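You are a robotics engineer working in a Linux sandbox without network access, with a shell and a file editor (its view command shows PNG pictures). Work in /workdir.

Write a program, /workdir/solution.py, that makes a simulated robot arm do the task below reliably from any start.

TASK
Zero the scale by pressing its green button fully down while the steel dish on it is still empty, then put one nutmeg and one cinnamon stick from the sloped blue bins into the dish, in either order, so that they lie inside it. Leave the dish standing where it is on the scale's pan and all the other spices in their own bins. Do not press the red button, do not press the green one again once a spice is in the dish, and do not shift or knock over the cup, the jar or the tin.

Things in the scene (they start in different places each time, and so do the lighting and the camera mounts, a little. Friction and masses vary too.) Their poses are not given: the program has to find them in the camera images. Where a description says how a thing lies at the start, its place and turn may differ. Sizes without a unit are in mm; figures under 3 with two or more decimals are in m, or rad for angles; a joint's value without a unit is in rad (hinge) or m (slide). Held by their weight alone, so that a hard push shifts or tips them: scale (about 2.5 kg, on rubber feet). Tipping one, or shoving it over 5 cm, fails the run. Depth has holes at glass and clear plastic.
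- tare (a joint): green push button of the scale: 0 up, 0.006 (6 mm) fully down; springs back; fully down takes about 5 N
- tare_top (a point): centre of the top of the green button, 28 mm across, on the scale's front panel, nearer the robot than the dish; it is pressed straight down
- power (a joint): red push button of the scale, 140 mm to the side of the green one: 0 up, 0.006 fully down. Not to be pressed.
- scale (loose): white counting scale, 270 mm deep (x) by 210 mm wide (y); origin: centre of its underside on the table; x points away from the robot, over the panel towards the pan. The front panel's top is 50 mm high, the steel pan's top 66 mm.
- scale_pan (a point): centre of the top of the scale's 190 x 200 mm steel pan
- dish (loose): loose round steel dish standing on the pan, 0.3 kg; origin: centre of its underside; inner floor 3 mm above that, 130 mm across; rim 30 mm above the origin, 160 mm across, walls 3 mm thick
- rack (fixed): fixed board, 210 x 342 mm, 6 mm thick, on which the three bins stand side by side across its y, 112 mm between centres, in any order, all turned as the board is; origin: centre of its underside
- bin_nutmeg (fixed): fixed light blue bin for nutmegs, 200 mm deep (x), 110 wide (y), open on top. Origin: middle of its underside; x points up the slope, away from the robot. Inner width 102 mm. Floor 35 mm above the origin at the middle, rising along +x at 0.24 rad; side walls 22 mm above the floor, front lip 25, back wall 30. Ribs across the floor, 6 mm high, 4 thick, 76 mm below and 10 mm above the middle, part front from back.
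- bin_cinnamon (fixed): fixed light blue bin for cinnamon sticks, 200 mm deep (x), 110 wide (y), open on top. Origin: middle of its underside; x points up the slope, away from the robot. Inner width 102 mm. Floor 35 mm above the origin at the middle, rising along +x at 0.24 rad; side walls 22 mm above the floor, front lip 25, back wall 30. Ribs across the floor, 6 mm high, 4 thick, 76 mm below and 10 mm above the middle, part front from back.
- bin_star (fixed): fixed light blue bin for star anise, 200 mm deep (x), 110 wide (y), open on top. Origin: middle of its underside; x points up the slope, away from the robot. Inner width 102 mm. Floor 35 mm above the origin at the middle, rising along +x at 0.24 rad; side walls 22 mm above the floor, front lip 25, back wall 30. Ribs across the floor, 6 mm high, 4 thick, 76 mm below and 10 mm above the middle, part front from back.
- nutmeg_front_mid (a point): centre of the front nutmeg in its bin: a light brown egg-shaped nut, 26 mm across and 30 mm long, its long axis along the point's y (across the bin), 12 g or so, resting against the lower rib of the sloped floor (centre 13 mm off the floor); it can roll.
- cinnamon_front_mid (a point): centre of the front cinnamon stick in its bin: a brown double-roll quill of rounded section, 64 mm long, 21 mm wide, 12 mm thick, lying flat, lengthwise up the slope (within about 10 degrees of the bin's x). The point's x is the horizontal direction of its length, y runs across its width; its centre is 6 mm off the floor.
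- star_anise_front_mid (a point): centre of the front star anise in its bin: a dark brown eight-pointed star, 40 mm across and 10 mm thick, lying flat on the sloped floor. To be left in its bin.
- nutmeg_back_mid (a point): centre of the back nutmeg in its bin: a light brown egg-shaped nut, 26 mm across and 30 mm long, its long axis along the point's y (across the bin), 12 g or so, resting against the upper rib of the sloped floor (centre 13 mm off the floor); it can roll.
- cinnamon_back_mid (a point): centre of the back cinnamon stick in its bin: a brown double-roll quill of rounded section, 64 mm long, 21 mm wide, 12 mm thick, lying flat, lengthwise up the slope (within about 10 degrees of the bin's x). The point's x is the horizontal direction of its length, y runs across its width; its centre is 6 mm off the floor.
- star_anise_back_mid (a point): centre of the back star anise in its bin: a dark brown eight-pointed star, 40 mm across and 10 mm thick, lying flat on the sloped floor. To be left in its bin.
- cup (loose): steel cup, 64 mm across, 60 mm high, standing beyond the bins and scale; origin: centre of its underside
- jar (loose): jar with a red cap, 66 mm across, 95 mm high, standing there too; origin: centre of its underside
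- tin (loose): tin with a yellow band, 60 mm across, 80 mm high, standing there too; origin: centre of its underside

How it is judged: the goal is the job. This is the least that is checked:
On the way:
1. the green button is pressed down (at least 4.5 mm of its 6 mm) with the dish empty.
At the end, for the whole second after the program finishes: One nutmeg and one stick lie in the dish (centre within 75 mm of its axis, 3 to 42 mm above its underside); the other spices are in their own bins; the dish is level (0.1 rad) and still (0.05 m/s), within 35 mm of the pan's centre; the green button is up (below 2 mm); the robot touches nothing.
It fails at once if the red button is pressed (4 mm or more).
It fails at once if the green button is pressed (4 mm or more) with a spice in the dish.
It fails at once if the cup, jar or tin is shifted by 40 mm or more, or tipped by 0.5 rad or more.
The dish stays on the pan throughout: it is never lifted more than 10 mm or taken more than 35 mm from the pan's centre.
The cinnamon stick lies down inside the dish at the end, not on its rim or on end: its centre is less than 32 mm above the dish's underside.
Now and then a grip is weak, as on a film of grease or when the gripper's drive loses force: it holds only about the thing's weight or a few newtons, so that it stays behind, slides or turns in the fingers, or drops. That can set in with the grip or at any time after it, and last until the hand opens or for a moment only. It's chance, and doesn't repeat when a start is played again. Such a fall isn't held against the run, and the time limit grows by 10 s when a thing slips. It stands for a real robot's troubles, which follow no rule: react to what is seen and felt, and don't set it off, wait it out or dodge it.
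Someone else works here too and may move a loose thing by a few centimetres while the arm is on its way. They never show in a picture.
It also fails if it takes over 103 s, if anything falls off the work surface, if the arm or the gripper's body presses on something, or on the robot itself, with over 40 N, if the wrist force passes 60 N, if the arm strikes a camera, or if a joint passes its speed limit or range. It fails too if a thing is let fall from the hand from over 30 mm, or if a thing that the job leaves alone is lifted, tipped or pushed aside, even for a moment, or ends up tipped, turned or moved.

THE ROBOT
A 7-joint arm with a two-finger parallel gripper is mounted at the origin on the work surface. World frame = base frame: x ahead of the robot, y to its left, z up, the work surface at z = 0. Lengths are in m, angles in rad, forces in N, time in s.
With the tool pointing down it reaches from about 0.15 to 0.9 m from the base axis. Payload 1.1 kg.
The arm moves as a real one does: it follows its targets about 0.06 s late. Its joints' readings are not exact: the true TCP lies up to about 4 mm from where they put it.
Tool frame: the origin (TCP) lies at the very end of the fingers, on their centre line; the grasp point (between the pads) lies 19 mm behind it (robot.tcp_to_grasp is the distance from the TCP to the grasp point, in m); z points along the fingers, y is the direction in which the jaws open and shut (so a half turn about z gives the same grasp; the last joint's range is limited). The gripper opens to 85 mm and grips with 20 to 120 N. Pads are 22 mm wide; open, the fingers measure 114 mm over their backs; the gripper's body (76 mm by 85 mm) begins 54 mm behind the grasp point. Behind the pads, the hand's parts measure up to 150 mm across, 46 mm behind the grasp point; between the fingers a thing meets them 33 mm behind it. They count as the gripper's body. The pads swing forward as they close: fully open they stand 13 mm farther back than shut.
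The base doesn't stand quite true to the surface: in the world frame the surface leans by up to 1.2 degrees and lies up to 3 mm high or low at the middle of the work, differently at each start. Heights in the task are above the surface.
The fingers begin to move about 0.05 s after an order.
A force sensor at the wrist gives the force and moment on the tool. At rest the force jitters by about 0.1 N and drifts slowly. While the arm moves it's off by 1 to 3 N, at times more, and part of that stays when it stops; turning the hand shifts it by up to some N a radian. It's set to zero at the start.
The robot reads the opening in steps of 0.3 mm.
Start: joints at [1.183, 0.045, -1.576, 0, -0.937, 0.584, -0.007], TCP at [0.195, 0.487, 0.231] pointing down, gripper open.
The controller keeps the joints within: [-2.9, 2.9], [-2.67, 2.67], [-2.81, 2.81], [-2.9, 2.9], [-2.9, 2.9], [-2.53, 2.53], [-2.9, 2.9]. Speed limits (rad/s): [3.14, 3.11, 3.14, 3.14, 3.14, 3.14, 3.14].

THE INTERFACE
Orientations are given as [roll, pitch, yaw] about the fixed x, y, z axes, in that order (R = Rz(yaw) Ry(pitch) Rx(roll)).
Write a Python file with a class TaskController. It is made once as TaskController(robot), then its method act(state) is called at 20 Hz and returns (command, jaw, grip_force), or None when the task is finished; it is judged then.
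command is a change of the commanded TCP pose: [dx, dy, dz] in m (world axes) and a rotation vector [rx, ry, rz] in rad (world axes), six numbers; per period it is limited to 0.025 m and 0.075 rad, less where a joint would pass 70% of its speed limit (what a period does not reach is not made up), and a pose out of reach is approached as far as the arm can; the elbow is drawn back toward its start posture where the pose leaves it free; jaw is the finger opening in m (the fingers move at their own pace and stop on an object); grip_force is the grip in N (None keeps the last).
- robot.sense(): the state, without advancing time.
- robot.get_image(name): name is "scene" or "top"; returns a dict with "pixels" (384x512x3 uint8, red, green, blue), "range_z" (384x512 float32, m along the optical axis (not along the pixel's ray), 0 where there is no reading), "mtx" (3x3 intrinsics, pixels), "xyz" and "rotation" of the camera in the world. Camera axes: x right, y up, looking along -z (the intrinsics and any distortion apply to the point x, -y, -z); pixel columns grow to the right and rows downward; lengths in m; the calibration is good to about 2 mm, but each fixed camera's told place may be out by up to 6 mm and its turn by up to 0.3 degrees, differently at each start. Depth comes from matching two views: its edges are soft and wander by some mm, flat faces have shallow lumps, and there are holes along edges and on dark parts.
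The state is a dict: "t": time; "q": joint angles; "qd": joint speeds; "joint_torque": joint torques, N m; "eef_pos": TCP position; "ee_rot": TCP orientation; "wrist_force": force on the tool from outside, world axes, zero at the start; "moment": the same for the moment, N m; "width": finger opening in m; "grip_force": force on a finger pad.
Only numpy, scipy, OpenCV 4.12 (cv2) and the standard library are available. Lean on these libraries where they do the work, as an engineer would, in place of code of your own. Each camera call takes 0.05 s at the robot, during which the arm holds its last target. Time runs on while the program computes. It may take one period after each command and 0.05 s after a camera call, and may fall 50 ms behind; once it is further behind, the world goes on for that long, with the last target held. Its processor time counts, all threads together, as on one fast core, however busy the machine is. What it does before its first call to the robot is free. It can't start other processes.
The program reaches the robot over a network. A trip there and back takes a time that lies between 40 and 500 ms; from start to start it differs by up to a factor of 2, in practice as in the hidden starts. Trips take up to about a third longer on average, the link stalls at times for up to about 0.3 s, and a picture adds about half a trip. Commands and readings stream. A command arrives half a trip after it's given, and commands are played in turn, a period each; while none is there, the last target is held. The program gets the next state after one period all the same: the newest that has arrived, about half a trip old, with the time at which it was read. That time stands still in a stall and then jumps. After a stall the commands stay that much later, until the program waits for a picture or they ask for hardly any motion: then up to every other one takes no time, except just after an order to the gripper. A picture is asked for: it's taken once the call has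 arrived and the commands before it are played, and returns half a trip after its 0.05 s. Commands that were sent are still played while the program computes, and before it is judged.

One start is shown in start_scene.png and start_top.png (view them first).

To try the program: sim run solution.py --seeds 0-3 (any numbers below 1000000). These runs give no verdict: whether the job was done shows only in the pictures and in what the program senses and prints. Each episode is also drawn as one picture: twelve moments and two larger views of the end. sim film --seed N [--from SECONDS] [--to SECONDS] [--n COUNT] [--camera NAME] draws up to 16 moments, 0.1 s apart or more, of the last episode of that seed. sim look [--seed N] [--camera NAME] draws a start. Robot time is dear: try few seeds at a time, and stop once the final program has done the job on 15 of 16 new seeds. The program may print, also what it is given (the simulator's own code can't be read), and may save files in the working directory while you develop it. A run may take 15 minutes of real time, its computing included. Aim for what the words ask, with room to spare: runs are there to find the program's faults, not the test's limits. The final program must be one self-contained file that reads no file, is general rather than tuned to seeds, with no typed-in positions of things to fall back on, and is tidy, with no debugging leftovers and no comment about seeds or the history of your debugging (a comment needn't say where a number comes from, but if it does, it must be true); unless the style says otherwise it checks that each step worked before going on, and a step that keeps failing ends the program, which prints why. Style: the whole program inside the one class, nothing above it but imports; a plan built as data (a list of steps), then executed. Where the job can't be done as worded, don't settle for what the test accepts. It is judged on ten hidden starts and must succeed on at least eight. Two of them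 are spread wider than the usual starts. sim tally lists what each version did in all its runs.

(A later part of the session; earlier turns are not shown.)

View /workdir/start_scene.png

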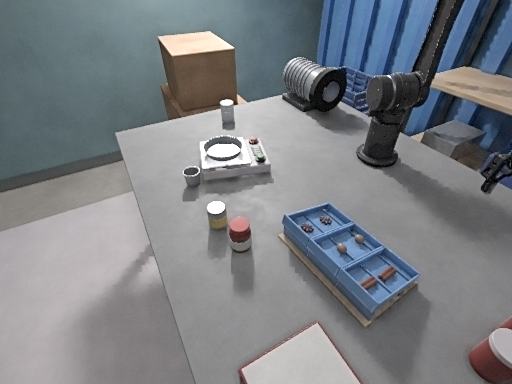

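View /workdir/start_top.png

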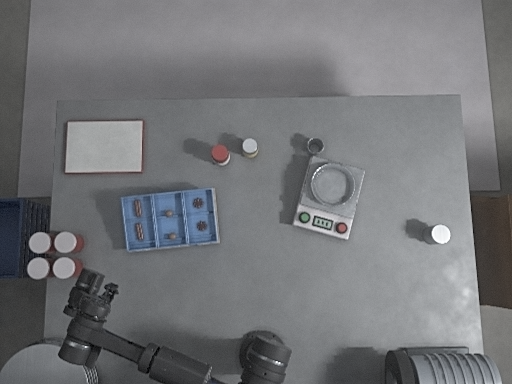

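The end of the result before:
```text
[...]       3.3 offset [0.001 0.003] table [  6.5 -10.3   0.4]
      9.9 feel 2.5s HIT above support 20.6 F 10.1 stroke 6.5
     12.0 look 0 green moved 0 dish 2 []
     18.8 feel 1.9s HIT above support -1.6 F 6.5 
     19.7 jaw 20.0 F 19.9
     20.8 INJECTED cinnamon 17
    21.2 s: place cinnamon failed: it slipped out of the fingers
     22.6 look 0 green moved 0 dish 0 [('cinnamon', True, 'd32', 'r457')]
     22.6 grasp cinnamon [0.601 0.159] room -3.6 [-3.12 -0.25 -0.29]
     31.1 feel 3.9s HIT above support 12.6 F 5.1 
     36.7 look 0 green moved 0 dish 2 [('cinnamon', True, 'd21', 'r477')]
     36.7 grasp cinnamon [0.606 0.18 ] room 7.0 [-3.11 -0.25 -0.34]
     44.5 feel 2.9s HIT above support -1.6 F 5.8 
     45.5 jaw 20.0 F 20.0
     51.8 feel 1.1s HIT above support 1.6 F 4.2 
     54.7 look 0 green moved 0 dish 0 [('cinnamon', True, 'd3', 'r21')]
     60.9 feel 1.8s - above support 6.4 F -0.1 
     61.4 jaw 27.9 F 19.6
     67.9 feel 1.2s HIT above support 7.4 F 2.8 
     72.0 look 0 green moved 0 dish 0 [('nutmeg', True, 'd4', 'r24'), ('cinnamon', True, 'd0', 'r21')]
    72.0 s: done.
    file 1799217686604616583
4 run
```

```bash
cd /workdir; cat > inj2.py <<'E'
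_A=TaskController
class TaskController(_A):
    seen=()
    def once(s,k):
        if k in s.seen: return False
        s.seen+=(k,);s.P('FAKE MOVE',k);return True
    def shift_scale(s,d):
        s.green=s.green+d;s.red=s.red+d;s.dish=s.dish+d;s.scale.xy=s.scale.xy+d;s.scene.xyz=s.scene.xyz+np.r_[d,0]
    def zero_scale(s):
        if s.once('scale'): s.shift_scale(np.array([.02,-.022]))
        yield from super().zero_scale()
    def place(s,k):
        if k=='cinnamon' and s.once('dish'): s.shift_scale(np.array([-.01,.028]))
        yield from super().place(k)
    def pick(s,k):
        if k=='nutmeg' and s.once('nutmeg'):
            n=s.chosen[k];d=s.turn([0,-.02*np.sign(s.to_local(s.rack,n.xy)[1]-n.bin*.112)],s.rack.yaw);n.xy=n.xy+d;s.scene.xyz=s.scene.xyz+np.r_[d,0]
        yield from super().pick(k)
E
python3 mkdbg.py inj2.py; sim run dbg.py --seeds 24-25 | grep -vE "printed|drawn|held w|landed \("; cat solution.py | sed -n 1,420p; awk 'length>120' solution.py
```

```text
seed 24: ran (64.09 s, 0.75 s of it while the program computed)
  peaks (forces smoothed over 0.04 s; joint_speed as a share of its limit): {'wrist_N': 14.16, 'joint_speed': 0.46}
      3.7 offset [ 0.008 -0.009] table [10.7 16.2 -1.2]
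      3.7 FAKE MOVE scale
      6.5 moved? True 30.208677210566034 2
    6.5 s: zero_scale failed: the scale was moved
      8.5 look 0 green moved 30 dish 30 []
     18.4 feel 5.0s HIT above support 19.5 F 9.5 stroke 6.3
     20.7 look 0 green moved 0 dish 0 []
     28.2 feel 1.9s HIT above support -1.8 F 4.6 
     29.2 jaw 20.0 F 20.8
     29.9 FAKE MOVE dish
     35.5 feel 1.3s HIT above support 2.4 F 4.1 
     38.2 look 0 green moved 30 dish 30 [('cinnamon', True, 'd3', 'r10')]
     38.2 FAKE MOVE nutmeg
     41.4 moved? True 20.093216545774265 2
    41.4 s: pick nutmeg failed: it was moved
     43.0 look 0 green moved 0 dish 0 [('nutmeg', True, 'd20', 'r281'), ('cinnamon', True, 'd0', 'r10')]
     49.7 feel 1.8s - above support 6.4 F 0.4 
     50.3 jaw 27.9 F 19.7
     59.2 feel 3.5s HIT above support 7.5 F 2.5 
     62.0 look 0 green moved 0 dish 0 [('nutmeg', True, 'd7', 'r24'), ('cinnamon', True, 'd1', 'r10')]
    62.0 s: done.
    file 1799217947196944802
seed 25: ran (65.08 s, 0.63 s of it while the program computed)
  peaks (forces smoothed over 0.04 s; joint_speed as a share of its limit): {'wrist_N': 12.18, 'joint_speed': 0.4}
      3.6 offset [0.007 0.001] table [-16.4  -5.7  -2.3]
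      3.6 FAKE MOVE scale
      6.8 moved? True 26.90481836910374 2
    6.8 s: zero_scale failed: the scale was moved
      8.5 look 0 green moved 30 dish 30 []
     16.9 feel 3.9s HIT above support 22.7 F 9.2 stroke 6.3
     18.7 look 0 green moved 0 dish 0 []
     26.9 feel 2.6s HIT above support -2.9 F 3.7 
     27.9 jaw 20.0 F 20.9
     28.5 FAKE MOVE dish
     30.3 moved? False 4.0000000000000036 2
     33.8 feel 1.5s HIT above support 2.3 F 2.4 
     36.0 look 0 green moved 30 dish 30 [('cinnamon', True, 'd2', 'r21')]
     36.0 FAKE MOVE nutmeg
     41.1 moved? True 19.645867398401364 2
    41.1 s: pick nutmeg failed: it was moved
     44.1 look 0 green moved 0 dish 0 [('nutmeg', True, 'd20', 'r430'), ('cinnamon', True, 'd0', 'r21')]
     51.3 feel 1.8s - above support 6.1 F 0.7 
     51.8 jaw 27.9 F 19.7
     58.8 feel 1.0s HIT above support 8.2 F 2.9 
     63.0 look 0 green moved 0 dish 0 [('nutmeg', True, 'd6', 'r25'), ('cinnamon', True, 'd0', 'r20')]
    63.0 s: done.
    file 1799217947205686570
2 run
from types import SimpleNamespace

import cv2
import numpy as np
from scipy.optimize import linear_sum_assignment
from scipy.spatial.distance import cdist
from scipy.spatial.transform import Rotation


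class TaskController:
    """Zero the scale, then put one cinnamon stick and one nutmeg into its dish.

    Things are mapped from the top camera as a place (x, y) and a height above the table.
    A look at the robot's own fingers ties that map to the arm sideways, and touches tie it
    in height. The scene camera checks, just before each descent, that nothing was moved.
    Steps are generators that yield one command per period.
    """

    class StepFailed(Exception):
        """A step's own check found that it did not work."""

    # Each step: (method, arguments, how many steps to go back when it fails).
    PLAN = [
        ("survey", (), 0),
        ("calibrate", (), 0),
        ("zero_scale", (), 0),
        ("pick", ("cinnamon",), 0),
        ("place", ("cinnamon",), 1),
        ("confirm", ("cinnamon",), 2),
        ("pick", ("nutmeg",), 0),
        ("place", ("nutmeg",), 1),
        ("confirm", ("nutmeg",), 2),
        ("inspect", (), 6),
    ]
    MAX_FAILURES = 5

    # Things. Heights are above the table; the scale's frame lies midway between its buttons.
    SLOPE, BIN_FLOOR, BIN_PITCH = 0.24, 0.041, 0.112
    RACK_HALF = np.array([0.100, 0.167])
    BUTTON_TOP, BUTTON_GAP, BUTTON_STROKE = 0.073, 0.140, 0.006
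    SCALE_FRONT, PAN_FRONT, SCALE_BACK, SCALE_HALF_WIDTH = -0.035, 0.040, 0.235, 0.105
    PANEL_TOP, PAN_TOP, DISH_FLOOR, DISH_RIM = 0.050, 0.066, 0.069, 0.096
    FLOOR_RADIUS, RIM_RADIUS = 0.065, 0.0785
    SIZES = {  # length, width between the jaws, height
        "cinnamon": (0.064, 0.021, 0.012),
        "nutmeg": (0.026, 0.030, 0.026),
        "star": (0.040, 0.040, 0.010),
    }

    # Robot.
    PERIOD, SPEED, TURN_RATE = 0.05, 0.25, 0.6
    GRIP_FORCE, EMPTY_WIDTH = 20.0, 0.007
    TRAVEL_HEIGHT, DRAG = 0.14, 0.025
    LOOKOUTS = [(0.29, 0.0), (0.38, 1.2), (0.38, -1.2)]  # radius, bearing
    # Half of the shut gripper's outline, as edges (y0, z0, y1, z1) in the tool frame, in mm.
    OUTLINE = [(0, -3, 5, -3), (13.5, -15, 13.5, -39), (20, -46, 29, -46),
               (33, -49.5, 59, -83.5), (61, -89, 61, -101)]

    CELL = 0.002
    WORKSPACE = (0.10, 0.92, -0.70, 0.70)

    def __init__(self, robot):
        self.robot = robot
        self.state = self.previous = robot.sense()
        self.pos = np.array(self.state["eef_pos"], float)
        self.rot = Rotation.from_euler("xyz", self.state["ee_rot"])
        self.jaw = 0.0
        self.planes = {}              # table plane as each camera sees it
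        self.table = np.zeros(3)      # table plane as the arm feels it
        self.offset = np.zeros(2)     # from the map to the arm's frame
        self.top = self.scene = None  # latest unobstructed views
        self.view_is_current = False
        self.rack = self.scale = self.dish = self.green = self.red = None
        self.clutter = None           # where the table held brown things from the start
        self.spices, self.chosen = [], {}
        self.tried_spots, self.doubted = [], []
        self.held = None
        self.steps = self.execute()

    def act(self, state):
        self.previous, self.state = self.state, state
        return next(self.steps, None)

    def execute(self):
        failures = [0] * len(self.PLAN)
        index = 0
        while index < len(self.PLAN):
            name, args, back = self.PLAN[index]
            try:
                yield from getattr(self, name)(*args)
                index += 1
            except self.StepFailed as reason:
                failures[index] += 1
                print(f"{self.state['t']:.1f} s: {' '.join((name, *args))} failed: {reason}")
                if failures[index] >= self.MAX_FAILURES:
                    print("Giving up: this step keeps failing.")
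                    self.held = None
                    yield from self.rise()
                    return
                index -= back
        print(f"{self.state['t']:.1f} s: done.")

    def require(self, condition, reason):
        if not condition:
            raise self.StepFailed(reason)

    # ------------------------------------------------------------------ steps

    def survey(self):
        """Map the table, the rack, the spices and the scale."""
        if self.top is not None:  # the arm may have hidden something at the first try
            yield from self.stand_aside(0)
        yield self.hold()
        self.top, self.scene = self.capture("top"), self.capture("scene")
        self.table = (self.top.plane + self.scene.plane) / 2
        self.table[2] *= 0.4  # the table's height is told more closely than the cameras'
        self.find_rack(self.top)
        self.find_scale(self.top)
        self.identify_spices(self.top)
        self.view_is_current = True

    def calibrate(self):
        """Show the shut fingers to the top camera to learn how its map lies to the arm."""
        spot = self.plain_spot(self.top)
        self.tried_spots.append(spot)
        rot = self.leaning(np.arctan2(spot[1], spot[0]), 0.75)
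        yield from self.travel(self.point(spot, 0.20), rot)
        view = self.capture("top")
        yield self.hold()
        self.offset = self.find_finger_offset(view)

    def zero_scale(self):
        """Press the green button with the shut fingers until it bottoms out."""
        if not self.view_is_current:
            yield from self.look()
        self.view_is_current = False
        self.require(not any(self.in_dish(s.xy) for s in self.spices), "the dish is not empty")
        self.jaw = 0.0
        rot = self.upright(self.scale.yaw)
        button = self.point(self.green, self.BUTTON_TOP)
        axis = rot.apply([0, 0, 1])
        yield from self.travel(button - 0.035 * axis, rot)
        self.require(not self.was_moved(self.green, self.sight_button), "the scale was moved")
        yield from self.move(button - 0.010 * axis, rot, speed=0.05)
        touch = yield from self.feel(axis, 0.026, 9.0)
        yield from self.move(button - 0.03 * axis, rot, settle=False)
        self.require(touch.hit, "no button was felt")
        stroke = touch.depth[-1] - touch.depth[np.flatnonzero(touch.force < 0.8)[-1]]
        self.require(stroke > 0.005, f"the button gave only {1000 * stroke:.1f} mm")
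        self.table[2] += touch.pos[2] + self.BUTTON_STROKE - button[2]

    def pick(self, kind):
        """Grip the chosen spice wherever it lies now, and lift it."""
        if self.held:
            return
        yield from self.locate(kind)
        spice = self.chosen[kind]
        if self.is_delivered(spice):
            return
        self.view_is_current = False
        self.require(not spice.on_end, "it does not lie flat")
        grasp = self.plan_grasp(spice)
        if grasp.clearance < 0.0015:
            yield from self.drag_clear(spice)
            raise self.StepFailed("there was no room for the fingers, so it was drawn aside first")
        _, width, height = self.SIZES[kind]
        floor, rot = self.point(grasp.foot[:2], grasp.foot[2]), grasp.rot
        axis = rot.apply([0, 0, 1])
        self.jaw = grasp.opening
        yield from self.travel(floor - (height + 0.03) * axis, rot)
        self.require(not self.was_moved(spice.xy, lambda view: self.sight_spice(view, spice)), "it was moved")

        # With room to spare the fingers straddle the spice briskly, otherwise by feel all the way.
        if grasp.clearance < (0.007 if spice.disturbed else 0.004):
            slow_from = height + 0.005
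        else:
            slow_from = 0.011 if spice.disturbed else grasp.tip + 0.003
        spice.disturbed = True
        touch = yield from self.feel(axis, (floor - self.pos) @ axis - slow_from, 6.0, brisk=True)
        is_flat = kind == "cinnamon"  # so thin that the floor has to be felt
        if not touch.hit:
            touch = yield from self.feel(axis, (floor - self.pos) @ axis - (-0.008 if is_flat else grasp.tip), 3.0)
        level = (floor - touch.pos) @ axis
        self.require(level < height - 0.003, "the fingers landed on something")
        if touch.hit or is_flat:  # make room for the pads, which swing forward as they close
            swing = self.pad_setback(grasp.opening) - self.pad_setback(width)
            yield from self.move(touch.pos - (swing + 0.001) * axis, rot, settle=False)
            for _ in range(5):
                yield self.hold()

        yield from self.set_jaw(0.0)
        if not 0.5 * width < self.state["width"] < width + 0.005:
            reason = f"the jaws stopped at {1000 * self.state['width']:.1f} mm"
            yield from self.set_jaw(grasp.opening)
            raise self.StepFailed(reason)
        self.held = SimpleNamespace(spice=spice, tip=max(level, grasp.tip), slide=grasp.slide)
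        spice.xy_known = False
        yield from self.rise()

    def place(self, kind):
        """Set the held spice down on a free part of the dish's floor."""
        if self.held is None:  # it lies in the dish already
            return
        for _ in range(self.MAX_FAILURES):
            spot = self.plan_release(self.held)
            floor = self.point(spot.xy, self.DISH_FLOOR)
            axis = spot.rot.apply([0, 0, 1])
            yield from self.travel(floor - (self.TRAVEL_HEIGHT - self.DISH_FLOOR) * axis, spot.rot)
            if not self.was_moved(self.dish, self.sight_dish):
                break
            yield from self.look()
            self.view_is_current = False
        else:
            raise self.StepFailed("the dish does not stay put")
        self.held.spice.xy = spot.xy
        tip = self.held.tip
        touch = yield from self.feel(axis, (floor - self.pos) @ axis - tip - 0.005, 5.0, brisk=True)
        if not touch.hit:
            yield from self.feel(axis, (floor - self.pos) @ axis - tip + 0.002, 2.0)
        self.held = None
        yield from self.set_jaw(spot.opening)

    def confirm(self, kind):
        """See that the spice lies in the dish."""
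        yield from self.locate(kind)
        self.require(self.is_delivered(self.chosen[kind]), "it does not lie in the dish")

    def inspect(self):
        """See that both spices lie in the dish and all the others in their own bins."""
        if not self.view_is_current:
            yield from self.look()
        for spice in self.spices:
            if spice is self.chosen.get(spice.kind):
                self.require(self.is_delivered(spice), f"the {spice.kind} is not in the dish")
            else:
                self.require(self.bin_of(spice.xy) == spice.bin, f"a {spice.kind} left its bin")

    def drag_clear(self, spice):
        """Press lightly on a spice with the shut fingers and draw it away from what hems it in."""
        drag = self.plan_drag(spice)
        by_button = min(np.linalg.norm(spice.xy - button) for button in (self.green, self.red)) < 0.05
        self.require(drag.clearance > 0 and not by_button, "there is no room for the fingers")
        height = self.SIZES[spice.kind][2]
        floor, axis = self.point(drag.foot[:2], drag.foot[2]), drag.rot.apply([0, 0, 1])
        self.jaw = 0.0
        spice.disturbed = True
        yield from self.travel(floor - (height + 0.014) * axis, drag.rot)
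        rest = self.state["wrist_force"]
        touch = yield from self.feel(axis, 0.019, 3.0)
        self.require(touch.hit, "it was not felt")
        stride = 0.0005
        for _ in range(int(self.DRAG / stride)):
            force = rest - self.state["wrist_force"]
            if np.linalg.norm(force) > 30.0:
                break
            press = np.clip(0.00002 * (9.0 - force @ axis), -0.0002, 0.00016)
            yield self.command(self.pos + self.state_is_fresh() * (stride * drag.way + press * axis), self.rot)

    def locate(self, kind):
        """Make sure that the chosen spice's place is known, trying each lookout."""
        spice = self.chosen[kind]
        for lookout in range(len(self.LOOKOUTS)):
            if lookout or not self.view_is_current:
                yield from self.look(lookout)
            if spice.xy_known:
                return
        self.view_is_current = False
        raise self.StepFailed("it is nowhere to be seen")

    def look(self, lookout=0):
        """Take the arm out of the top camera's way and bring the map up to date."""
        self.view_is_current = False
        yield from self.stand_aside(lookout)
        self.top, self.scene = self.capture("top"), self.capture("scene")
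        self.find_scale(self.top)
        self.track_spices(self.top)
        self.view_is_current = True

    def stand_aside(self, lookout):
        radius, bearing = self.LOOKOUTS[lookout]
        xy = self.turn([radius, 0.0], bearing)
        yield from self.travel(self.point(xy, 0.17), self.leaning(bearing, 0.2), settle=False)

    def was_moved(self, place, sight):
        """Whether the scene camera now sees a thing elsewhere than at the last look.

        It has no say if it could not see the thing then, or if the top camera has
        already proved it wrong about this place.
        """
        before = sight(self.scene)
        if before is None or any(np.linalg.norm(place - doubted) < 0.006 for doubted in self.doubted):
            return False
        now = sight(self.capture("scene"))
        moved = now is None or np.linalg.norm(now - before) > 0.006
        if moved:
            self.doubted.append(place)
        return moved

    # ----------------------------------------------------------------- motion

    def command(self, pos, rot):
        if self.held and self.state["width"] < self.EMPTY_WIDTH:
            self.held = None
            raise self.StepFailed("it slipped out of the fingers")
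        change = np.r_[pos - self.pos, (rot * self.rot.inv()).as_rotvec()]
        self.pos, self.rot = np.array(pos, float), rot
        return change, self.jaw, self.GRIP_FORCE

    def hold(self):
        return self.command(self.pos, self.rot)

    def state_is_fresh(self):
        return self.state["t"] > self.previous["t"]

    def move(self, pos, rot, speed=SPEED, settle=True):
        """Go straight to a pose; if asked, wait there and make up what the arm did not reach."""
        for _ in range(3):
            start = self.pos
            (yaw, lean), (end_yaw, end_lean) = self.yaw_and_lean(start, self.rot), self.yaw_and_lean(pos, rot)
            turn = (end_lean * lean.inv()).as_rotvec()
            length, angle = np.linalg.norm(pos - start), np.hypot(np.linalg.norm(turn), end_yaw - yaw)
            duration = max(length / speed, np.sqrt(length / 0.3), angle / self.TURN_RATE)
            for u in np.linspace(0, 1, int(duration / self.PERIOD) + 3)[1:]:
                u = u * u * (3 - 2 * u)
                spin = Rotation.from_euler("z", yaw + u * (end_yaw - yaw))
                yield self.command(start + u * (pos - start), spin * Rotation.from_rotvec(u * turn) * lean)
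            if not settle or (yield from self.settle()):
                return
        raise self.StepFailed("the arm cannot reach its pose")

    def settle(self):
        """Wait for rest. If the arm is off its target, adopt its pose and return False."""
        still = 0
        while True:
            yield self.hold()
            if not self.state_is_fresh():
                continue
            pos, rot = self.state["eef_pos"], Rotation.from_euler("xyz", self.state["ee_rot"])
            resting = (np.linalg.norm(pos - self.previous["eef_pos"]) < 0.0003
                       and np.abs(self.state["qd"]).max() < 0.05)
            still = still + 1 if resting else 0
            error = max(np.linalg.norm(pos - self.pos), 0.15 * (rot * self.rot.inv()).magnitude())
            if still >= 2 and error < 0.001:
                return True
            if still >= 9:
                if error < 0.0045:  # no more than joint friction holds back for a while
                    return True
                self.pos, self.rot = np.array(pos, float), rot
                return False

    def rise(self):
        """Back out along the fingers to the travel height."""
        axis = self.rot.apply([0, 0, 1])
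        climb = self.height_of(self.table, self.pos) - self.TRAVEL_HEIGHT
        if climb < -0.003:
            yield from self.move(self.pos + climb / -axis[2] * axis, self.rot, settle=False)

    def travel(self, pos, rot, settle=True):
        """Go to a pose over the top of everything, coming down along the fingers."""
        yield from self.rise()
        middle = (self.pos + pos)[:2] / 2
        if np.linalg.norm(middle) < 0.25:  # go round the robot's base
            bearing = np.arctan2(middle[1], middle[0])
            yield from self.move(self.point(self.turn([0.32, 0.0], bearing), 0.2), self.leaning(bearing, 0.2),
                                 settle=False)
        axis = rot.apply([0, 0, 1])
        climb = self.height_of(self.table, pos) - self.TRAVEL_HEIGHT
        if climb < -0.003:
            yield from self.move(pos + climb / -axis[2] * axis, rot)
        yield from self.move(pos, rot, settle=settle)

    def feel(self, axis, distance, limit, brisk=False):
        """Advance until the force against the motion passes the limit or the distance is covered.

        The arm is stiff and its readings come late, so the target is never let far ahead of
        the last reading: that bounds the force of a touch.
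        """
        speed, lead = (0.05, 0.014) if brisk else (0.007, 0.0015)
        start, origin = self.pos, self.state["eef_pos"]
        rest = (self.state["wrist_force"] + self.previous["wrist_force"]) / 2
        depth, force, sent, stale = [0.0], [0.0], 0.0, 0
        while sent < distance and force[-1] < limit:
            stale = max(stale - 1, 0) if self.state_is_fresh() else stale + 1
            if not stale:
                step = np.clip(depth[-1] + lead - sent, 0.00004, speed * self.PERIOD)
                sent = min(sent + step, distance)
            yield self.command(start + sent * axis, self.rot)
            depth.append((self.state["eef_pos"] - origin) @ axis)
            force.append((rest - self.state["wrist_force"]) @ axis)
        for _ in range(15):  # the readings catch up with the target
            if force[-1] >= limit or abs(depth[-1] - sent) < 0.0004:
                break
            yield self.hold()
            depth.append((self.state["eef_pos"] - origin) @ axis)
            force.append((rest - self.state["wrist_force"]) @ axis)
        touch = SimpleNamespace(hit=force[-1] >= limit, pos=self.state["eef_pos"],
                                depth=np.array(depth), force=np.array(force))
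        if touch.hit:
            yield self.command(start + (depth[-1] - 0.0003) * axis, self.rot)
        return touch

    def set_jaw(self, width):
        """Order an opening and wait until the fingers have moved and stopped."""
        self.jaw = width
        ordered, still = self.state["t"], 0
        while still < 3 and self.state["t"] < ordered + 3.0:
            yield self.hold()
            if self.state_is_fresh():
                stopped = abs(self.state["width"] - self.previous["width"]) < 0.0002
                arrived = (abs(self.state["width"] - width) < 0.002 or self.state["t"] > ordered + 1.2
                           or (width == 0 and self.state["grip_force"] > 0.5 * self.GRIP_FORCE))
                still = still + 1 if stopped and arrived else 0

    # --------------------------------------------------------------- geometry

    @staticmethod
    def turn(xy, angle):
        c, s = np.cos(angle), np.sin(angle)
        return np.asarray(xy) @ np.array([[c, s], [-s, c]])

            left, top, right = (self.sample(view, view.bright, centres[:, None] + self.turn(walls + d * across, yaw), height)
```

```bash
cd /workdir; python3 - <<'E'
s=open('solution.py').read()
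def rep(a,b):
    global s
    assert a in s,a
    s=s.replace(a,b)
def between(a,b,new):
    global s
    i=s.index(a);j=s.index(b,i);s=s[:i]+new+s[j:]
between("        for _ in range(self.MAX_FAILURES):\n            spot","    def confirm(",'''        was_blocked = False
        for _ in range(self.MAX_FAILURES):
            spot = self.plan_release(self.held)
            self.held.spice.xy = spot.xy
            goal = self.point(spot.xy, self.DISH_FLOOR + self.held.tip)
            yield from self.travel(self.point(spot.xy, self.TRAVEL_HEIGHT), spot.rot)
            if not self.was_moved(self.dish, self.sight_dish):
                short = yield from self.lower(goal)
                # Stopped high up, it may be on the rim; stopped so again, it hangs low in the fingers.
                if short < 0.018 or was_blocked:
                    self.held = None
                    yield from self.set_jaw(spot.opening)
                    return
                was_blocked = True
            yield from self.look()
            self.view_is_current = False
        raise self.StepFailed("the dish does not stay put")

''')
rep('''    def drag_clear(''','''    def lower(self, goal):
        """Bring the held spice down until it rests; return how far short of the goal that was."""
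        down = np.array([0.0, 0.0, -1.0])
        touch = yield from self.feel(down, self.pos[2] - goal[2] - 0.005, 5.0, brisk=True)
        if touch.hit:  # it may have turned in the fingers: press on gently to lay it flat
            yield from self.settle()
        touch = yield from self.feel(down, self.pos[2] - goal[2] + 0.002, 8.0 if touch.hit else 2.0)
        return touch.pos[2] - goal[2]

    def drag_clear(''')
rep('''        if self.held:
            return
        yield from self.locate''','''        if self.held:  # still in hand after a failed try at placing it
            return
        yield from self.locate''')
rep('''            left, top, right = (self.sample(view, view.bright, centres[:, None] + self.turn(walls + d * across, yaw), height)
                                for d in (-0.007, 0, 0.007))
''','''            places = (centres[:, None] + self.turn(walls + d * across, yaw) for d in (-0.007, 0, 0.007))
            left, top, right = (self.sample(view, view.bright, place, height) for place in places)
''')
rep("# the table's height is told more closely than the cameras'","# the table lies nearer to z = 0 than the cameras can tell")
rep('"""Go straight to a pose;','"""Go straight to a pose;')
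open('solution.py','w').write(s)
E
sed -i 's/s.scale.xy=s.scale.xy+d;/s.scale.xy=s.scale.xy+d;s.scene.cloud=s.scene.cloud+np.r_[d,0];/' inj2.py; python3 mkdbg.py inj2.py; sim run dbg.py --seeds 26 | grep -vE "printed|drawn|held w|landed \("; sed -n '430,$p' solution.py; python3 -m pyflakes solution.py
```

```text
seed 26: ran (74.83 s, 0.78 s of it while the program computed)
  peaks (forces smoothed over 0.04 s; joint_speed as a share of its limit): {'wrist_N': 11.51, 'joint_speed': 0.38}
      3.5 offset [ 0.009 -0.003] table [-4.6 -4.3 -1.2]
      3.5 FAKE MOVE scale
      6.7 moved? True 27.276482848239162 2
    6.7 s: zero_scale failed: the scale was moved
      8.6 look 0 green moved 30 dish 28 []
     17.9 feel 4.8s HIT above support 18.4 F 9.6 stroke 6.3
     19.8 look 0 green moved 0 dish 0 []
     29.6 feel 4.1s HIT above support -3.1 F 4.0 
     30.6 jaw 20.0 F 20.8
     31.3 FAKE MOVE dish
     32.9 moved? True 31.622776601683817 2
     34.8 look 0 green moved 30 dish 28 [('cinnamon', False, 'd0', 'r18')]
     41.1 feel 1.3s HIT above support 3.0 F 4.5 
     43.9 look 0 green moved 0 dish 2 [('cinnamon', True, 'd2', 'r17')]
     43.9 FAKE MOVE nutmeg
     48.7 moved? True 19.417469283569467 2
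    48.7 s: pick nutmeg failed: it was moved
     52.0 look 0 green moved 0 dish 0 [('nutmeg', True, 'd20', 'r363'), ('cinnamon', True, 'd0', 'r17')]
     59.5 feel 1.9s - above support 6.1 F 0.1 
     60.1 jaw 27.9 F 19.7
     68.6 feel 2.2s HIT above support 8.8 F 2.2 
     72.7 look 0 green moved 0 dish 2 [('nutmeg', True, 'd5', 'r33'), ('cinnamon', True, 'd0', 'r19')]
    72.7 s: done.
    file 1799218191793276583
1 run
        return self.turn(xy - frame.xy, -frame.yaw)

    def to_map(self, frame, xy):
        return frame.xy + self.turn(xy, frame.yaw)

    def level_of(self, plane, xy):
        """A plane is its two slopes and its level at the middle of the workspace."""
        return plane[0] * (xy[..., 0] - np.mean(self.WORKSPACE[:2])) + plane[1] * xy[..., 1] + plane[2]

    def height_of(self, plane, points):
        return points[..., 2] - self.level_of(plane, points)

    def point(self, xy, height):
        """A place and height on the map as a point in the arm's frame."""
        xy = xy + self.offset
        return np.r_[xy, height + self.level_of(self.table, xy)]

    @staticmethod
    def yaw_and_lean(pos, rot):
        """An orientation split at its yaw, counted so that the wrist never has to turn past its stop."""
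        bearing = np.arctan2(pos[1], pos[0])
        yaw = bearing + (rot.as_euler("xyz")[2] - bearing + np.pi) % (2 * np.pi) - np.pi
        return yaw, Rotation.from_euler("z", -yaw) * rot

    @staticmethod
    def leaning(bearing, lean):
        """The hand pointing down and outward."""
        return Rotation.from_euler("xyz", [np.pi, -lean, bearing])

    @staticmethod
    def facing(heading, slopes):
        """The hand square to a surface of these slopes, its pads lying along the heading."""
        z = np.r_[slopes, -1.0]
        x = np.array([np.cos(heading), np.sin(heading), 0.0])
        x[2] = x[:2] @ slopes
        x, z = x / np.linalg.norm(x), z / np.linalg.norm(z)
        return Rotation.from_matrix(np.column_stack([x, np.cross(z, x), z]))

    def upright(self, heading):
        return self.facing(heading, self.table[:2])

    @staticmethod
    def outward(heading, xy):
        """Of a heading and its reverse, the one that points ahead and away from the robot."""
        bearing = np.arctan2(xy[1], xy[0]) / 2
        return bearing + (heading - bearing + np.pi / 2) % np.pi - np.pi / 2

    @staticmethod
    def pad_setback(opening):
        """About how far the fingertips stand behind the TCP at this opening."""
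        return 0.013 * (opening / 0.085) ** 2.7

    def on_rack(self, xy, margin=0.0):
        return np.all(np.abs(self.to_local(self.rack, xy)) < self.RACK_HALF + margin, axis=-1)

    def on_scale(self, xy, margin=0.0):
        local = self.to_local(self.scale, xy)
        return ((local[..., 0] > self.SCALE_FRONT - margin) & (local[..., 0] < self.SCALE_BACK + margin)
                & (np.abs(local[..., 1]) < self.SCALE_HALF_WIDTH + margin))

    def in_dish(self, xy, radius=RIM_RADIUS):
        return np.linalg.norm(xy - self.dish, axis=-1) < radius

    def bin_of(self, xy):
        return round(self.to_local(self.rack, xy)[1] / self.BIN_PITCH) if self.on_rack(xy) else None

    def bin_floor(self, xy):
        return self.BIN_FLOOR + np.tan(self.SLOPE) * self.to_local(self.rack, xy)[..., 0]

    def slopes_at(self, xy):
        return self.turn([np.tan(self.SLOPE), 0.0], self.rack.yaw) * self.on_rack(xy)

    def support(self, xy):
        """Height of what a thing at this place would lie on."""
        on_scale = self.on_scale(xy)
        on_pan = on_scale & (self.to_local(self.scale, xy)[..., 0] > self.PAN_FRONT)
        return np.select([self.in_dish(xy), on_pan, on_scale, self.on_rack(xy)],
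                         [self.DISH_FLOOR, self.PAN_TOP, self.PANEL_TOP, self.bin_floor(xy)], 0.0)

    def outline(self, spice):
        """Points round a spice, seen from above."""
        length, width, _ = self.SIZES[spice.kind]
        angle = np.linspace(0, 2 * np.pi, 40, endpoint=False)
        ring = np.column_stack([np.cos(angle), np.sin(angle)])
        if spice.kind == "cinnamon":
            return self.to_map(spice, ring / np.abs(ring).max(1, keepdims=True) * [length / 2, width / 2])
        return spice.xy + ring * width / 2

    def is_delivered(self, spice):
        if not spice.xy_known or spice.on_end:
            return False
        rim = self.RIM_RADIUS + 0.003
        return self.in_dish(spice.xy, self.FLOOR_RADIUS) and self.in_dish(self.outline(spice), rim).all()

    # --------------------------------------------------------- grasp planning

    def obstacles(self, target, near):
        """Points (x, y, height) on the edges and tops of all that the hand must miss."""
        parts = []

        def add(xy, height):
            parts.append(np.column_stack([xy, np.broadcast_to(height, len(xy))]))

        def line(frame, a, b):
            return self.to_map(frame, np.linspace(a, b, int(np.hypot(*np.subtract(b, a)) / 0.003)))

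        def circle(centre, radius):
            angle = np.arange(0, 2 * np.pi, 0.003 / radius)
            return centre + radius * np.column_stack([np.cos(angle), np.sin(angle)])

        x, y = self.RACK_HALF
        sides = [i * self.BIN_PITCH + s * 0.051 for i in (-1, 0, 1) for s in (-1, 1)] + [-y, y]
        walls = [((-x, side), (x, side), 0.022) for side in sides]
        ribs = [(-0.076, 0.006), (0.010, 0.006)]
        for along, height in [(-x, 0.025), (0.004 - x, 0.025), (x - 0.004, 0.030), (x, 0.030)] + ribs:
            walls.append(((along, -y), (along, y), height))
        for a, b, height in walls:
            xy = line(self.rack, a, b)
            add(xy, self.bin_floor(xy) + height)
        half = self.SCALE_HALF_WIDTH
        add(line(self.scale, (self.SCALE_FRONT, -half), (self.SCALE_FRONT, half)), self.PANEL_TOP)
        for along in (self.PAN_FRONT, self.SCALE_BACK):
            add(line(self.scale, (along, -half), (along, half)), self.PAN_TOP)
        for side in (-half, half):
            add(line(self.scale, (self.SCALE_FRONT, side), (self.PAN_FRONT, side)), self.PANEL_TOP)
            add(line(self.scale, (self.PAN_FRONT, side), (self.SCALE_BACK, side)), self.PAN_TOP)
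        for button in (self.green, self.red):
            for radius in (0.010, 0.021):
                add(circle(button, radius), self.BUTTON_TOP + 0.004)
        add(circle(self.dish, self.FLOOR_RADIUS + 0.003), self.DISH_FLOOR + 0.008)
        for radius in (self.RIM_RADIUS - 0.002, self.RIM_RADIUS + 0.002):
            add(circle(self.dish, radius), self.DISH_RIM)
        for spice in self.spices:
            if spice is not target and spice.xy_known:
                xy = self.outline(spice)
                add(xy, self.support(xy) + self.SIZES[spice.kind][2])

        cloud = self.top.cloud
        cloud = cloud[(cloud[:, 2] > 0.02) & (cloud[:, 2] < 0.12)]
        xy = cloud[:, :2]
        known = self.on_rack(xy, 0.018) | self.on_scale(xy, 0.018)
        parts.append(cloud[~known & (np.linalg.norm(xy - target.xy, axis=1) > 0.035)])
        points = np.vstack(parts)
        return points[np.linalg.norm(points[:, :2] - near, axis=1) < 0.14]

    @staticmethod
    def clearance(points, boxes):
        """Least sideways gap between points (x, y, height) and boxes that reach upward.

        A box is (half length in x, half length in y, height of its underside).
        """
        gap = 1.0
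        for half_x, half_y, bottom in boxes:
            dx, dy = (np.abs(points[points[:, 2] > bottom, :2]) - [half_x, half_y]).T
            outside = np.hypot(np.maximum(dx, 0), np.maximum(dy, 0))
            gap = np.min(outside + np.minimum(np.maximum(dx, dy), 0), initial=gap)
        return gap

    @staticmethod
    def hand_boxes(opening, tip):
        """Pads, finger backs, knuckles, links and body, with the fingertips at this height."""
        half = opening / 2
        return [(0.011, half + 0.007, tip + 0.001), (0.011, half + 0.0145, tip + 0.005),
                (0.018, half + 0.032, tip + 0.037), (0.020, 0.075, tip + 0.055), (0.043, 0.045, tip + 0.066)]

    @staticmethod
    def seen_from_hand(points, foot, rot):
        """Map points as (along the pads, across them, up the fingers) from the foot of the hand's axis."""
        return rot.apply(points - foot, inverse=True) * [1, 1, -1]

    def plan_grasp(self, spice):
        """The heading, lean, opening and shift that leave the fingers the most room."""
        _, width, height = self.SIZES[spice.kind]
        ground = self.slopes_at(spice.xy)
        # A way to grip: heading, lean and slide along the pads, height of the fingertips,
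        # and how much room it must gain over the plainest way.
        if spice.kind == "cinnamon":
            xy = spice.xy
            ways = [(spice.yaw, 0.0, slide, 0.002, 0.15 * abs(slide)) for slide in (0.0, -0.01, 0.01, -0.02, 0.02)]
            ways.append((spice.yaw, 0.0, 0.0, 0.006, 0.006))
        else:
            xy = spice.xy + 0.012 * ground  # a little uphill, clear of the rib that it rests against
            usual = self.rack.yaw if ground.any() else np.arctan2(xy[1], xy[0])
            options = (0, -1, 1) if spice.disturbed else (0,)
            ways = [(usual + turn, 0.35 * lean, 0.004 * slide, 0.006,
                     0.004 * abs(turn) + 0.003 * abs(lean) + 0.002 * abs(slide))
                    for turn in np.linspace(-np.pi / 2, np.pi / 2, 12, endpoint=False)
                    for lean in options for slide in options]
        centre = np.r_[xy, self.support(spice.xy) + ground @ (xy - spice.xy) + height / 2]
        points = self.obstacles(spice, xy)
        best = SimpleNamespace(score=-np.inf)
        for heading, lean, slide, tip, penalty in sorted(ways, key=lambda way: way[-1]):
            heading = self.outward(heading, xy)
            slopes = ground + self.turn([lean, 0.0], heading)
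            rot = self.facing(heading, slopes)
            foot = centre + rot.apply([slide, 0, height / 2])
            local = self.seen_from_hand(points, foot, rot)
            for spare in (0.011, 0.008, 0.006, 0.004):
                boxes = self.hand_boxes(width + 2 * spare, tip)
                for shift in np.linspace(-0.006, 0.006, 7):
                    room, loss = spare - abs(shift), penalty + 0.1 * abs(shift)
                    if room - loss > best.score:
                        room = min(room, self.clearance(local - [0, shift, 0], boxes))
                    if room - loss > best.score:
                        best = SimpleNamespace(
                            score=room - loss, clearance=room, foot=foot + rot.apply([0, shift, 0]),
                            rot=self.facing(heading, slopes + self.table[:2]), opening=width + 2 * spare,
                            tip=tip, slide=slide)
        return best

    def plan_drag(self, spice):
        """Which way to draw a hemmed-in spice, and how to set the shut fingers on top of it."""
        height = self.SIZES[spice.kind][2]
        ground, floor = self.slopes_at(spice.xy), float(self.support(spice.xy))
        points = self.obstacles(spice, spice.xy)
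        walls = points[points[:, 2] - floor - (points[:, :2] - spice.xy) @ ground > 0.009, :2]
        angles = np.linspace(0, 2 * np.pi, 16, endpoint=False)
        if ground.any():  # in a bin, keep level unless a stick lies across the slope
            lies_across = spice.kind == "cinnamon" and abs(np.sin(spice.yaw - self.rack.yaw)) > 0.7
            angles = self.rack.yaw + np.array([0, np.pi]) + (0 if lies_across else np.pi / 2)
        way = min((self.turn([1.0, 0.0], angle) for angle in angles),
                  key=lambda way: np.exp(-cdist(walls, self.outline(spice) + self.DRAG * way) / 0.008).sum())
        way = np.r_[way, way @ ground]
        options = []
        for heading in self.rack.yaw + np.linspace(0, np.pi, 6, endpoint=False):
            heading = self.outward(heading, spice.xy)
            for shift in (0.0, 0.003, 0.006):
                foot = np.r_[spice.xy + ground * height / 2, floor] + shift * way
                room = min(self.clearance(self.seen_from_hand(points, place, self.facing(heading, ground)),
                                          self.hand_boxes(0.0, height))
                           for place in (foot, foot + self.DRAG * way))
                options.append(SimpleNamespace(score=min(room, 0.006) - 0.3 * shift, clearance=room, foot=foot,
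                                               way=way, rot=self.facing(heading, ground + self.table[:2])))
        return max(options, key=lambda option: option.score)

    def plan_release(self, held):
        """A pose in the dish clear of its wall and contents; the stick is laid off centre."""
        length, width, _ = self.SIZES[held.spice.kind]
        opening = width + 0.010
        boxes = self.hand_boxes(opening, 0.002) + [(length / 2 + abs(held.slide), width / 2, 0.002)]
        points = self.obstacles(held.spice, self.dish)
        liked = np.array([0.0, 0.020 if held.spice.kind == "cinnamon" else 0.0])
        shifts = np.mgrid[-3:4, -3:4].reshape(2, -1).T * 0.010
        best = None
        for turn in (0.0, -0.7, 0.7, -1.4, 1.4):
            heading = np.arctan2(self.dish[1], self.dish[0]) + turn
            rot = self.facing(heading, np.zeros(2))
            local = self.seen_from_hand(points, np.r_[self.dish, self.DISH_FLOOR], rot)
            local = local[local[:, 2] > 0]
            for shift in shifts:
                room = min(self.clearance(local - np.r_[shift, 0], boxes), 0.012)
                score = room - 0.05 * np.linalg.norm(shift - liked) - 0.002 * abs(turn)
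                if best is None or score > best.score:
                    best = SimpleNamespace(score=score, opening=opening, rot=self.upright(heading),
                                           xy=self.dish + rot.apply(np.r_[shift, 0])[:2])
        return best

    # ------------------------------------------------------------- perception

    def capture(self, name):
        """A picture as brightness, two chroma channels and points (x, y, height) of the workspace."""
< truncated lines 289-327 >
...evel_of(view.plane, xy)])
        x, y, z = np.moveaxis((points - view.xyz) @ view.axes, -1, 0)
        cols, rows = view.mtx[0, 2] - view.mtx[0, 0] * x / z, view.mtx[1, 2] + view.mtx[1, 1] * y / z
        return cv2.remap(channel, cols.astype(np.float32), rows.astype(np.float32), cv2.INTER_LINEAR,
                         borderMode=cv2.BORDER_REPLICATE)

    def blobs(self, strength, xy):
        """Place, direction and extent of each patch of positive strength."""
        count, labels, stats, _ = cv2.connectedComponentsWithStats((strength > 0).astype(np.uint8))
        found = []
        for label in range(1, count):
            if stats[label, cv2.CC_STAT_AREA] * self.CELL ** 2 > 0.010 ** 2:
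                mask = labels == label
                variances, axes = np.linalg.eigh(np.cov(xy[mask].T))
                width, length = 4 * np.sqrt(np.abs(variances))
                found.append(SimpleNamespace(
                    xy=np.average(xy[mask], axis=0, weights=np.sqrt(strength[mask])),
                    yaw=np.arctan2(axes[1, 1], axes[0, 1]), length=length, width=width,
                    peak=strength[mask].max(), mask=mask))
        return found

    def find_rack(self, view):
        """Frame of the three bins: roughly from their blue rectangle, finely from their light wall tops."""
        xy = self.grid()
        height = self.BIN_FLOOR + 0.022
        for _ in range(2):
            warm = self.sample(view, view.warm, xy, height)
            contours, _ = cv2.findContours((warm < -0.2).astype(np.uint8), cv2.RETR_EXTERNAL, cv2.CHAIN_APPROX_NONE)
            self.require(contours, "no blue bins are seen")
            cols, rows = max(contours, key=cv2.contourArea)[:, 0].T
            centre, size, angle = cv2.minAreaRect(xy[rows, cols].astype(np.float32))
            self.require(np.abs(np.sort(size) - 2 * self.RACK_HALF).max() < 0.025, "the bins are not seen whole")
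            yaw = np.radians(angle) + (np.pi / 2 if size[0] > size[1] else 0)
            self.rack = SimpleNamespace(xy=np.array(centre), yaw=self.outward(yaw, centre))
            height = np.clip(self.bin_floor(xy), 0.01, 0.07) + 0.022

        x, y = self.RACK_HALF - 0.002
        lines = [((-x, side), (x, side), (0, 1)) for side in (-y, -self.BIN_PITCH / 2, self.BIN_PITCH / 2, y)]
        lines += [((along, -y), (along, y), (1, 0)) for along in (-x, x)]
        walls = np.vstack([np.linspace(a, b, 30) for a, b, _ in lines])
        across = np.repeat([normal for _, _, normal in lines], 30, axis=0)
        height = self.bin_floor(self.to_map(self.rack, walls)) + 0.024
        centres = self.rack.xy + np.mgrid[-7:8, -7:8].reshape(2, -1).T / 1000
        fits = []
        for yaw in self.rack.yaw + np.linspace(-0.03, 0.03, 7):
            places = (centres[:, None] + self.turn(walls + d * across, yaw) for d in (-0.007, 0, 0.007))
            left, top, right = (self.sample(view, view.bright, place, height) for place in places)
            score = np.clip(top - np.maximum(left, right), -0.3, 0.3).mean(1)
            fits.append((score.max(), SimpleNamespace(xy=centres[score.argmax()], yaw=yaw)))
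        self.rack = max(fits, key=lambda fit: fit[0])[1]

    def green_button(self, view, xy):
        green = cv2.GaussianBlur(self.sample(view, view.green, xy, self.BUTTON_TOP), (0, 0), 2)
        found = [b for b in self.blobs(green - 0.6 * green.max(), xy) if b.length < 0.06]
        return max(found, key=lambda b: b.peak).xy if found and green.max() > 0.06 else None

    def find_scale(self, view):
        """Both buttons, the scale's frame and the dish."""
        green = self.green_button(view, self.grid() if self.green is None else self.grid(self.green, 0.12))
        self.require(green is not None, "the green button is not seen")
        xy = self.grid(green, self.BUTTON_GAP + 0.04)
        red = self.sample(view, view.warm - 2 * view.green, xy, self.BUTTON_TOP)
        found = [b for b in self.blobs(cv2.GaussianBlur(red, (0, 0), 2) - 0.35, xy)
                 if b.length < 0.055 and abs(np.linalg.norm(b.xy - green) - self.BUTTON_GAP) < 0.008]
        self.require(found, "the red button is not seen")
        self.green, self.red = green, max(found, key=lambda b: b.peak).xy
        across, middle = self.green - self.red, (self.green + self.red) / 2
        self.scale = SimpleNamespace(xy=middle, yaw=self.outward(np.arctan2(-across[0], across[1]), middle))
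        pan = self.to_map(self.scale, [(self.PAN_FRONT + self.SCALE_BACK) / 2, 0])
        dish = self.rim_by_depth(view, pan, 0.04)
        self.require(dish is not None, "the dish is not seen")
        self.dish = self.rim_by_edges(view, dish)

    def rim_by_depth(self, view, near, reach):
        """Centre of the ring of points that stands highest above the pan."""
        cloud = view.cloud
        cloud = cloud[(np.linalg.norm(cloud[:, :2] - near, axis=1) < self.RIM_RADIUS + 1.5 * reach)
                      & (cloud[:, 2] > self.PAN_TOP + 0.008) & (cloud[:, 2] < self.DISH_RIM + 0.010)]
        xy = self.grid(near, self.RIM_RADIUS + reach)
        edges = [np.r_[line, line[-1] + self.CELL] - self.CELL / 2 for line in (xy[:, 0, 0], xy[0, :, 1])]
        votes = np.histogram2d(*cloud[:, :2].T, bins=edges, weights=cloud[:, 2] - self.PAN_TOP - 0.008)[0]
        radius = np.hypot(*np.mgrid[-45:46, -45:46]) * self.CELL
        ring = np.exp(-0.5 * ((radius - self.RIM_RADIUS + 0.002) / 0.005) ** 2)
        score = cv2.filter2D(votes, -1, ring, borderType=cv2.BORDER_CONSTANT)
        score[np.linalg.norm(xy - near, axis=-1) > reach] = 0
        return xy.reshape(-1, 2)[score.argmax()] if score.max() > 0.2 else None

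    def rim_by_edges(self, view, near):
        """Centre of the circle of rim size with the sharpest edges."""
        centres = self.grid(near, 0.0081).reshape(-1, 1, 2)
        angle = np.linspace(0, 2 * np.pi, 90, endpoint=False)
        ring = np.column_stack([np.cos(angle), np.sin(angle)])
        inner, rim, outer = (self.sample(view, view.bright, centres + ring * (self.RIM_RADIUS + d), self.DISH_RIM)
                             for d in (-0.004, 0, 0.004))
        return centres[np.sqrt(np.abs(2 * rim - inner - outer)).mean(1).argmax(), 0]

    def against_ground(self, values, ground):
        """Values less their local median over the given ground."""
        if ground.any():
            values = values - np.median(values[ground])
        coded = np.clip(np.where(ground, values, 0.0) * 500 + 128, 0, 255).astype(np.uint8)
        return values - (cv2.medianBlur(coded, 41) - 127.5) / 500

    def spice_colours(self, view, xy):
        """Two maps: positive on any spice, and positive on nutmeg alone, which is the least red."""
        height = self.support(xy) + 0.010
        warm, green = (self.sample(view, channel, xy, height) for channel in (view.warm, view.green))
        on_blue, on_grey = self.on_rack(xy, -0.007), ~self.on_rack(xy, 0.007)
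        warmth, greenness = (np.where(on_blue, self.against_ground(values, on_blue),
                                      self.against_ground(values, on_grey)) for values in (warm, green))
        brown = np.where(on_blue, warm + 0.15, warmth - 0.09)
        margin = cv2.GaussianBlur(greenness + np.where(on_blue, 0.04, 0.15) * warmth, (0, 0), 1.5)
        return brown, np.where(margin > 0, brown, -1.0)

    def erase(self, strength, xy, spice):
        corners = np.round((spice.xy + 1.15 * (self.outline(spice) - spice.xy) - xy[0, 0]) / self.CELL)
        cv2.fillPoly(strength, [corners[:, ::-1].astype(np.int32)], -1.0)

    def split_nutmegs(self, blob):
        """A blob as one nutmeg or, if it is too long for that, as two that touch."""
        reach = 0.014 if blob.length > 0.045 else 0.0
        return [SimpleNamespace(kind="nutmeg", xy=self.to_map(blob, [along, 0.0]), yaw=blob.yaw)
                for along in sorted({-reach, reach})]

    def split_sticks(self, blob, strength, xy):
        """A blob as a stick or a star or, if it is too large, as the best-fitting stick and the rest."""
        parts = [blob]
        if blob.width > 0.037 or blob.length > 0.080:
            length, width, _ = self.SIZES["cinnamon"]
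            rest = np.where(blob.mask, strength, -0.1).astype(np.float32)
            centres = xy[blob.mask]
            box = np.mgrid[-7:8, -2:3].reshape(2, -1).T * [length / 15, width / 6]
            fits = []
            for yaw in np.linspace(0, np.pi, 36, endpoint=False):
                cells = ((centres[:, None] + self.turn(box, yaw) - xy[0, 0]) / self.CELL).astype(np.float32)
                score = cv2.remap(rest, cells[..., 1], cells[..., 0], cv2.INTER_LINEAR).mean(1)
                fits.append((score.max(), yaw, centres[score.argmax()]))
            _, yaw, centre = max(fits, key=lambda fit: fit[0])
            stick = SimpleNamespace(kind="cinnamon", xy=centre, yaw=yaw, length=length)
            self.erase(rest, xy, stick)
            parts = [stick] + self.blobs(cv2.morphologyEx(rest, cv2.MORPH_OPEN, np.ones((5, 5))), xy)
        return [SimpleNamespace(kind="cinnamon" if part.length > 0.046 else "star", xy=part.xy, yaw=part.yaw)
                for part in parts]

    def find_spices(self, view):
        """Kind, place and direction of every spice in sight."""
        xy = self.grid()
        brown, nutty = self.spice_colours(view, xy)
        if self.clutter is None:
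            elsewhere = (brown > -0.02) & ~self.on_rack(xy, -0.007) & ~self.on_scale(xy)
            self.clutter = cv2.dilate(elsewhere.astype(np.uint8), np.ones((5, 5))) > 0
        ignored = self.clutter | (np.linalg.norm(xy - self.red, axis=-1) < 0.024)
        brown[ignored] = nutty[ignored] = -1.0

        def plausible(blob, least_width):
            under = view.cloud[np.linalg.norm(view.cloud[:, :2] - blob.xy, axis=1) < 0.010, 2]
            return (least_width < blob.width < 0.075 and blob.length < 0.15 and len(under)
                    and -0.015 < np.median(under) - self.support(blob.xy) < 0.045)

        found = [nutmeg for blob in self.blobs(nutty, xy) if plausible(blob, 0.015)
                 for nutmeg in self.split_nutmegs(blob)]
        for nutmeg in found:
            self.erase(brown, xy, nutmeg)
        brown = cv2.morphologyEx(brown.astype(np.float32), cv2.MORPH_OPEN, np.ones((3, 3)))
        return found + [part for blob in self.blobs(brown, xy) if plausible(blob, 0.014)
                        for part in self.split_sticks(blob, brown, xy)]

    def identify_spices(self, view):
        """List the two spices in each bin, and choose those that leave the fingers the most room."""
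        self.clutter = None
        self.spices = [spice for spice in self.find_spices(view) if self.on_rack(spice.xy)]
        for spice in self.spices:
            spice.bin, spice.xy_known, spice.disturbed, spice.on_end = self.bin_of(spice.xy), True, False, False
        for kind in ("cinnamon", "nutmeg"):
            alike = [spice for spice in self.spices if spice.kind == kind]
            self.require(alike and len({spice.bin for spice in alike}) == 1, f"no single {kind} bin is seen")
            self.chosen[kind] = max(alike, key=lambda spice: self.plan_grasp(spice).score)

    def track_spices(self, view):
        """Match the spices to what is seen: untouched ones stay near, a handled one may be anywhere."""
        found = self.find_spices(view)
        sought = [spice for spice in self.spices if not (self.held and spice is self.held.spice)]
        cost = np.full((len(sought), len(found) + len(sought)), 0.2)  # the last columns: not seen
        for i, spice in enumerate(sought):
            for j, seen in enumerate(found):
                distance = np.linalg.norm(seen.xy - spice.xy)
                cost[i, j] = 0.05 + 0.1 * distance if spice.disturbed else 2.5 * distance
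                if seen.kind != spice.kind:  # off the rack, shape and colour are less sure signs
                    cost[i, j] += 1.0 if self.on_rack(seen.xy) else 0.08
        for i, j in zip(*linear_sum_assignment(cost)):
            spice = sought[i]
            if j < len(found):
                spice.xy, spice.yaw, spice.xy_known = found[j].xy, found[j].yaw, True
                spice.on_end = spice.kind == "cinnamon" and found[j].kind != "cinnamon"
            elif spice is self.chosen.get(spice.kind):
                spice.xy_known = False

    def sight_button(self, view):
        return self.green_button(view, self.grid(self.green, 0.04))

    def sight_dish(self, view):
        return self.rim_by_depth(view, self.dish, 0.05)

    def sight_spice(self, view, spice):
        xy = self.grid(spice.xy, 0.06)
        brown, _ = self.spice_colours(view, xy)
        places = [b.xy for b in self.blobs(brown, xy) if np.linalg.norm(b.xy - spice.xy) < 0.025]
        return min(places, key=lambda place: np.linalg.norm(place - spice.xy), default=None)

    def plain_spot(self, view):
        """An untried place in front of the work where the fingers would show against a light, plain ground."""
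        best, best_score = None, -np.inf
        for radius in (0.38, 0.42, 0.46):
            for bearing in np.linspace(-0.8, 0.8, 17):
                spot = self.turn([radius, 0.0], bearing)
                behind = self.turn(np.moveaxis(np.mgrid[-14:5, -14:15], 0, -1) * 0.005, bearing)
                dark, light = np.percentile(self.sample(view, view.bright, spot + behind, 0.22), [3, 97])
                score = 2 * dark - light - 0.3 * abs(bearing - 0.2)
                if score > best_score and all(np.linalg.norm(spot - old) > 0.06 for old in self.tried_spots):
                    best, best_score = spot, score
        return best

    def find_finger_offset(self, view):
        """Slide the gripper's outline over the picture until it sits on dark-to-light edges."""
        edge, normal = [], []
        for y0, z0, y1, z1 in self.OUTLINE:
            length = np.hypot(y1 - y0, z1 - z0)
            for y, z in np.linspace((y0, z0), (y1, z1), int(length / 1.5)):
                for side in (-1, 1):
                    edge.append((11, side * y, z))  # on the fingers' upper face
                    normal.append((0, side * (z0 - z1) / length, (y1 - y0) / length))
        rot = Rotation.from_euler("xyz", self.state["ee_rot"])
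        edge, normal = self.state["eef_pos"] + rot.apply(edge) / 1000, rot.apply(normal)
        shifts = np.mgrid[-25:26, -25:26].reshape(2, -1).T / 1000
        outside, inside = (self.sample(view, view.bright, points[:, :2] - shifts[:, None],
                                       self.height_of(self.table, points))
                           for points in (edge + 0.003 * normal, edge - 0.003 * normal))
        contrast = np.clip((outside - inside) / (outside + inside + 0.05), -0.1, 0.5)
        best = contrast.mean(1).argmax()
        self.require(np.mean(contrast[best] > 0.08) > 0.7 and np.abs(shifts[best]).max() < 0.024,
                     "the fingers are not seen clearly")
        return shifts[best]
```

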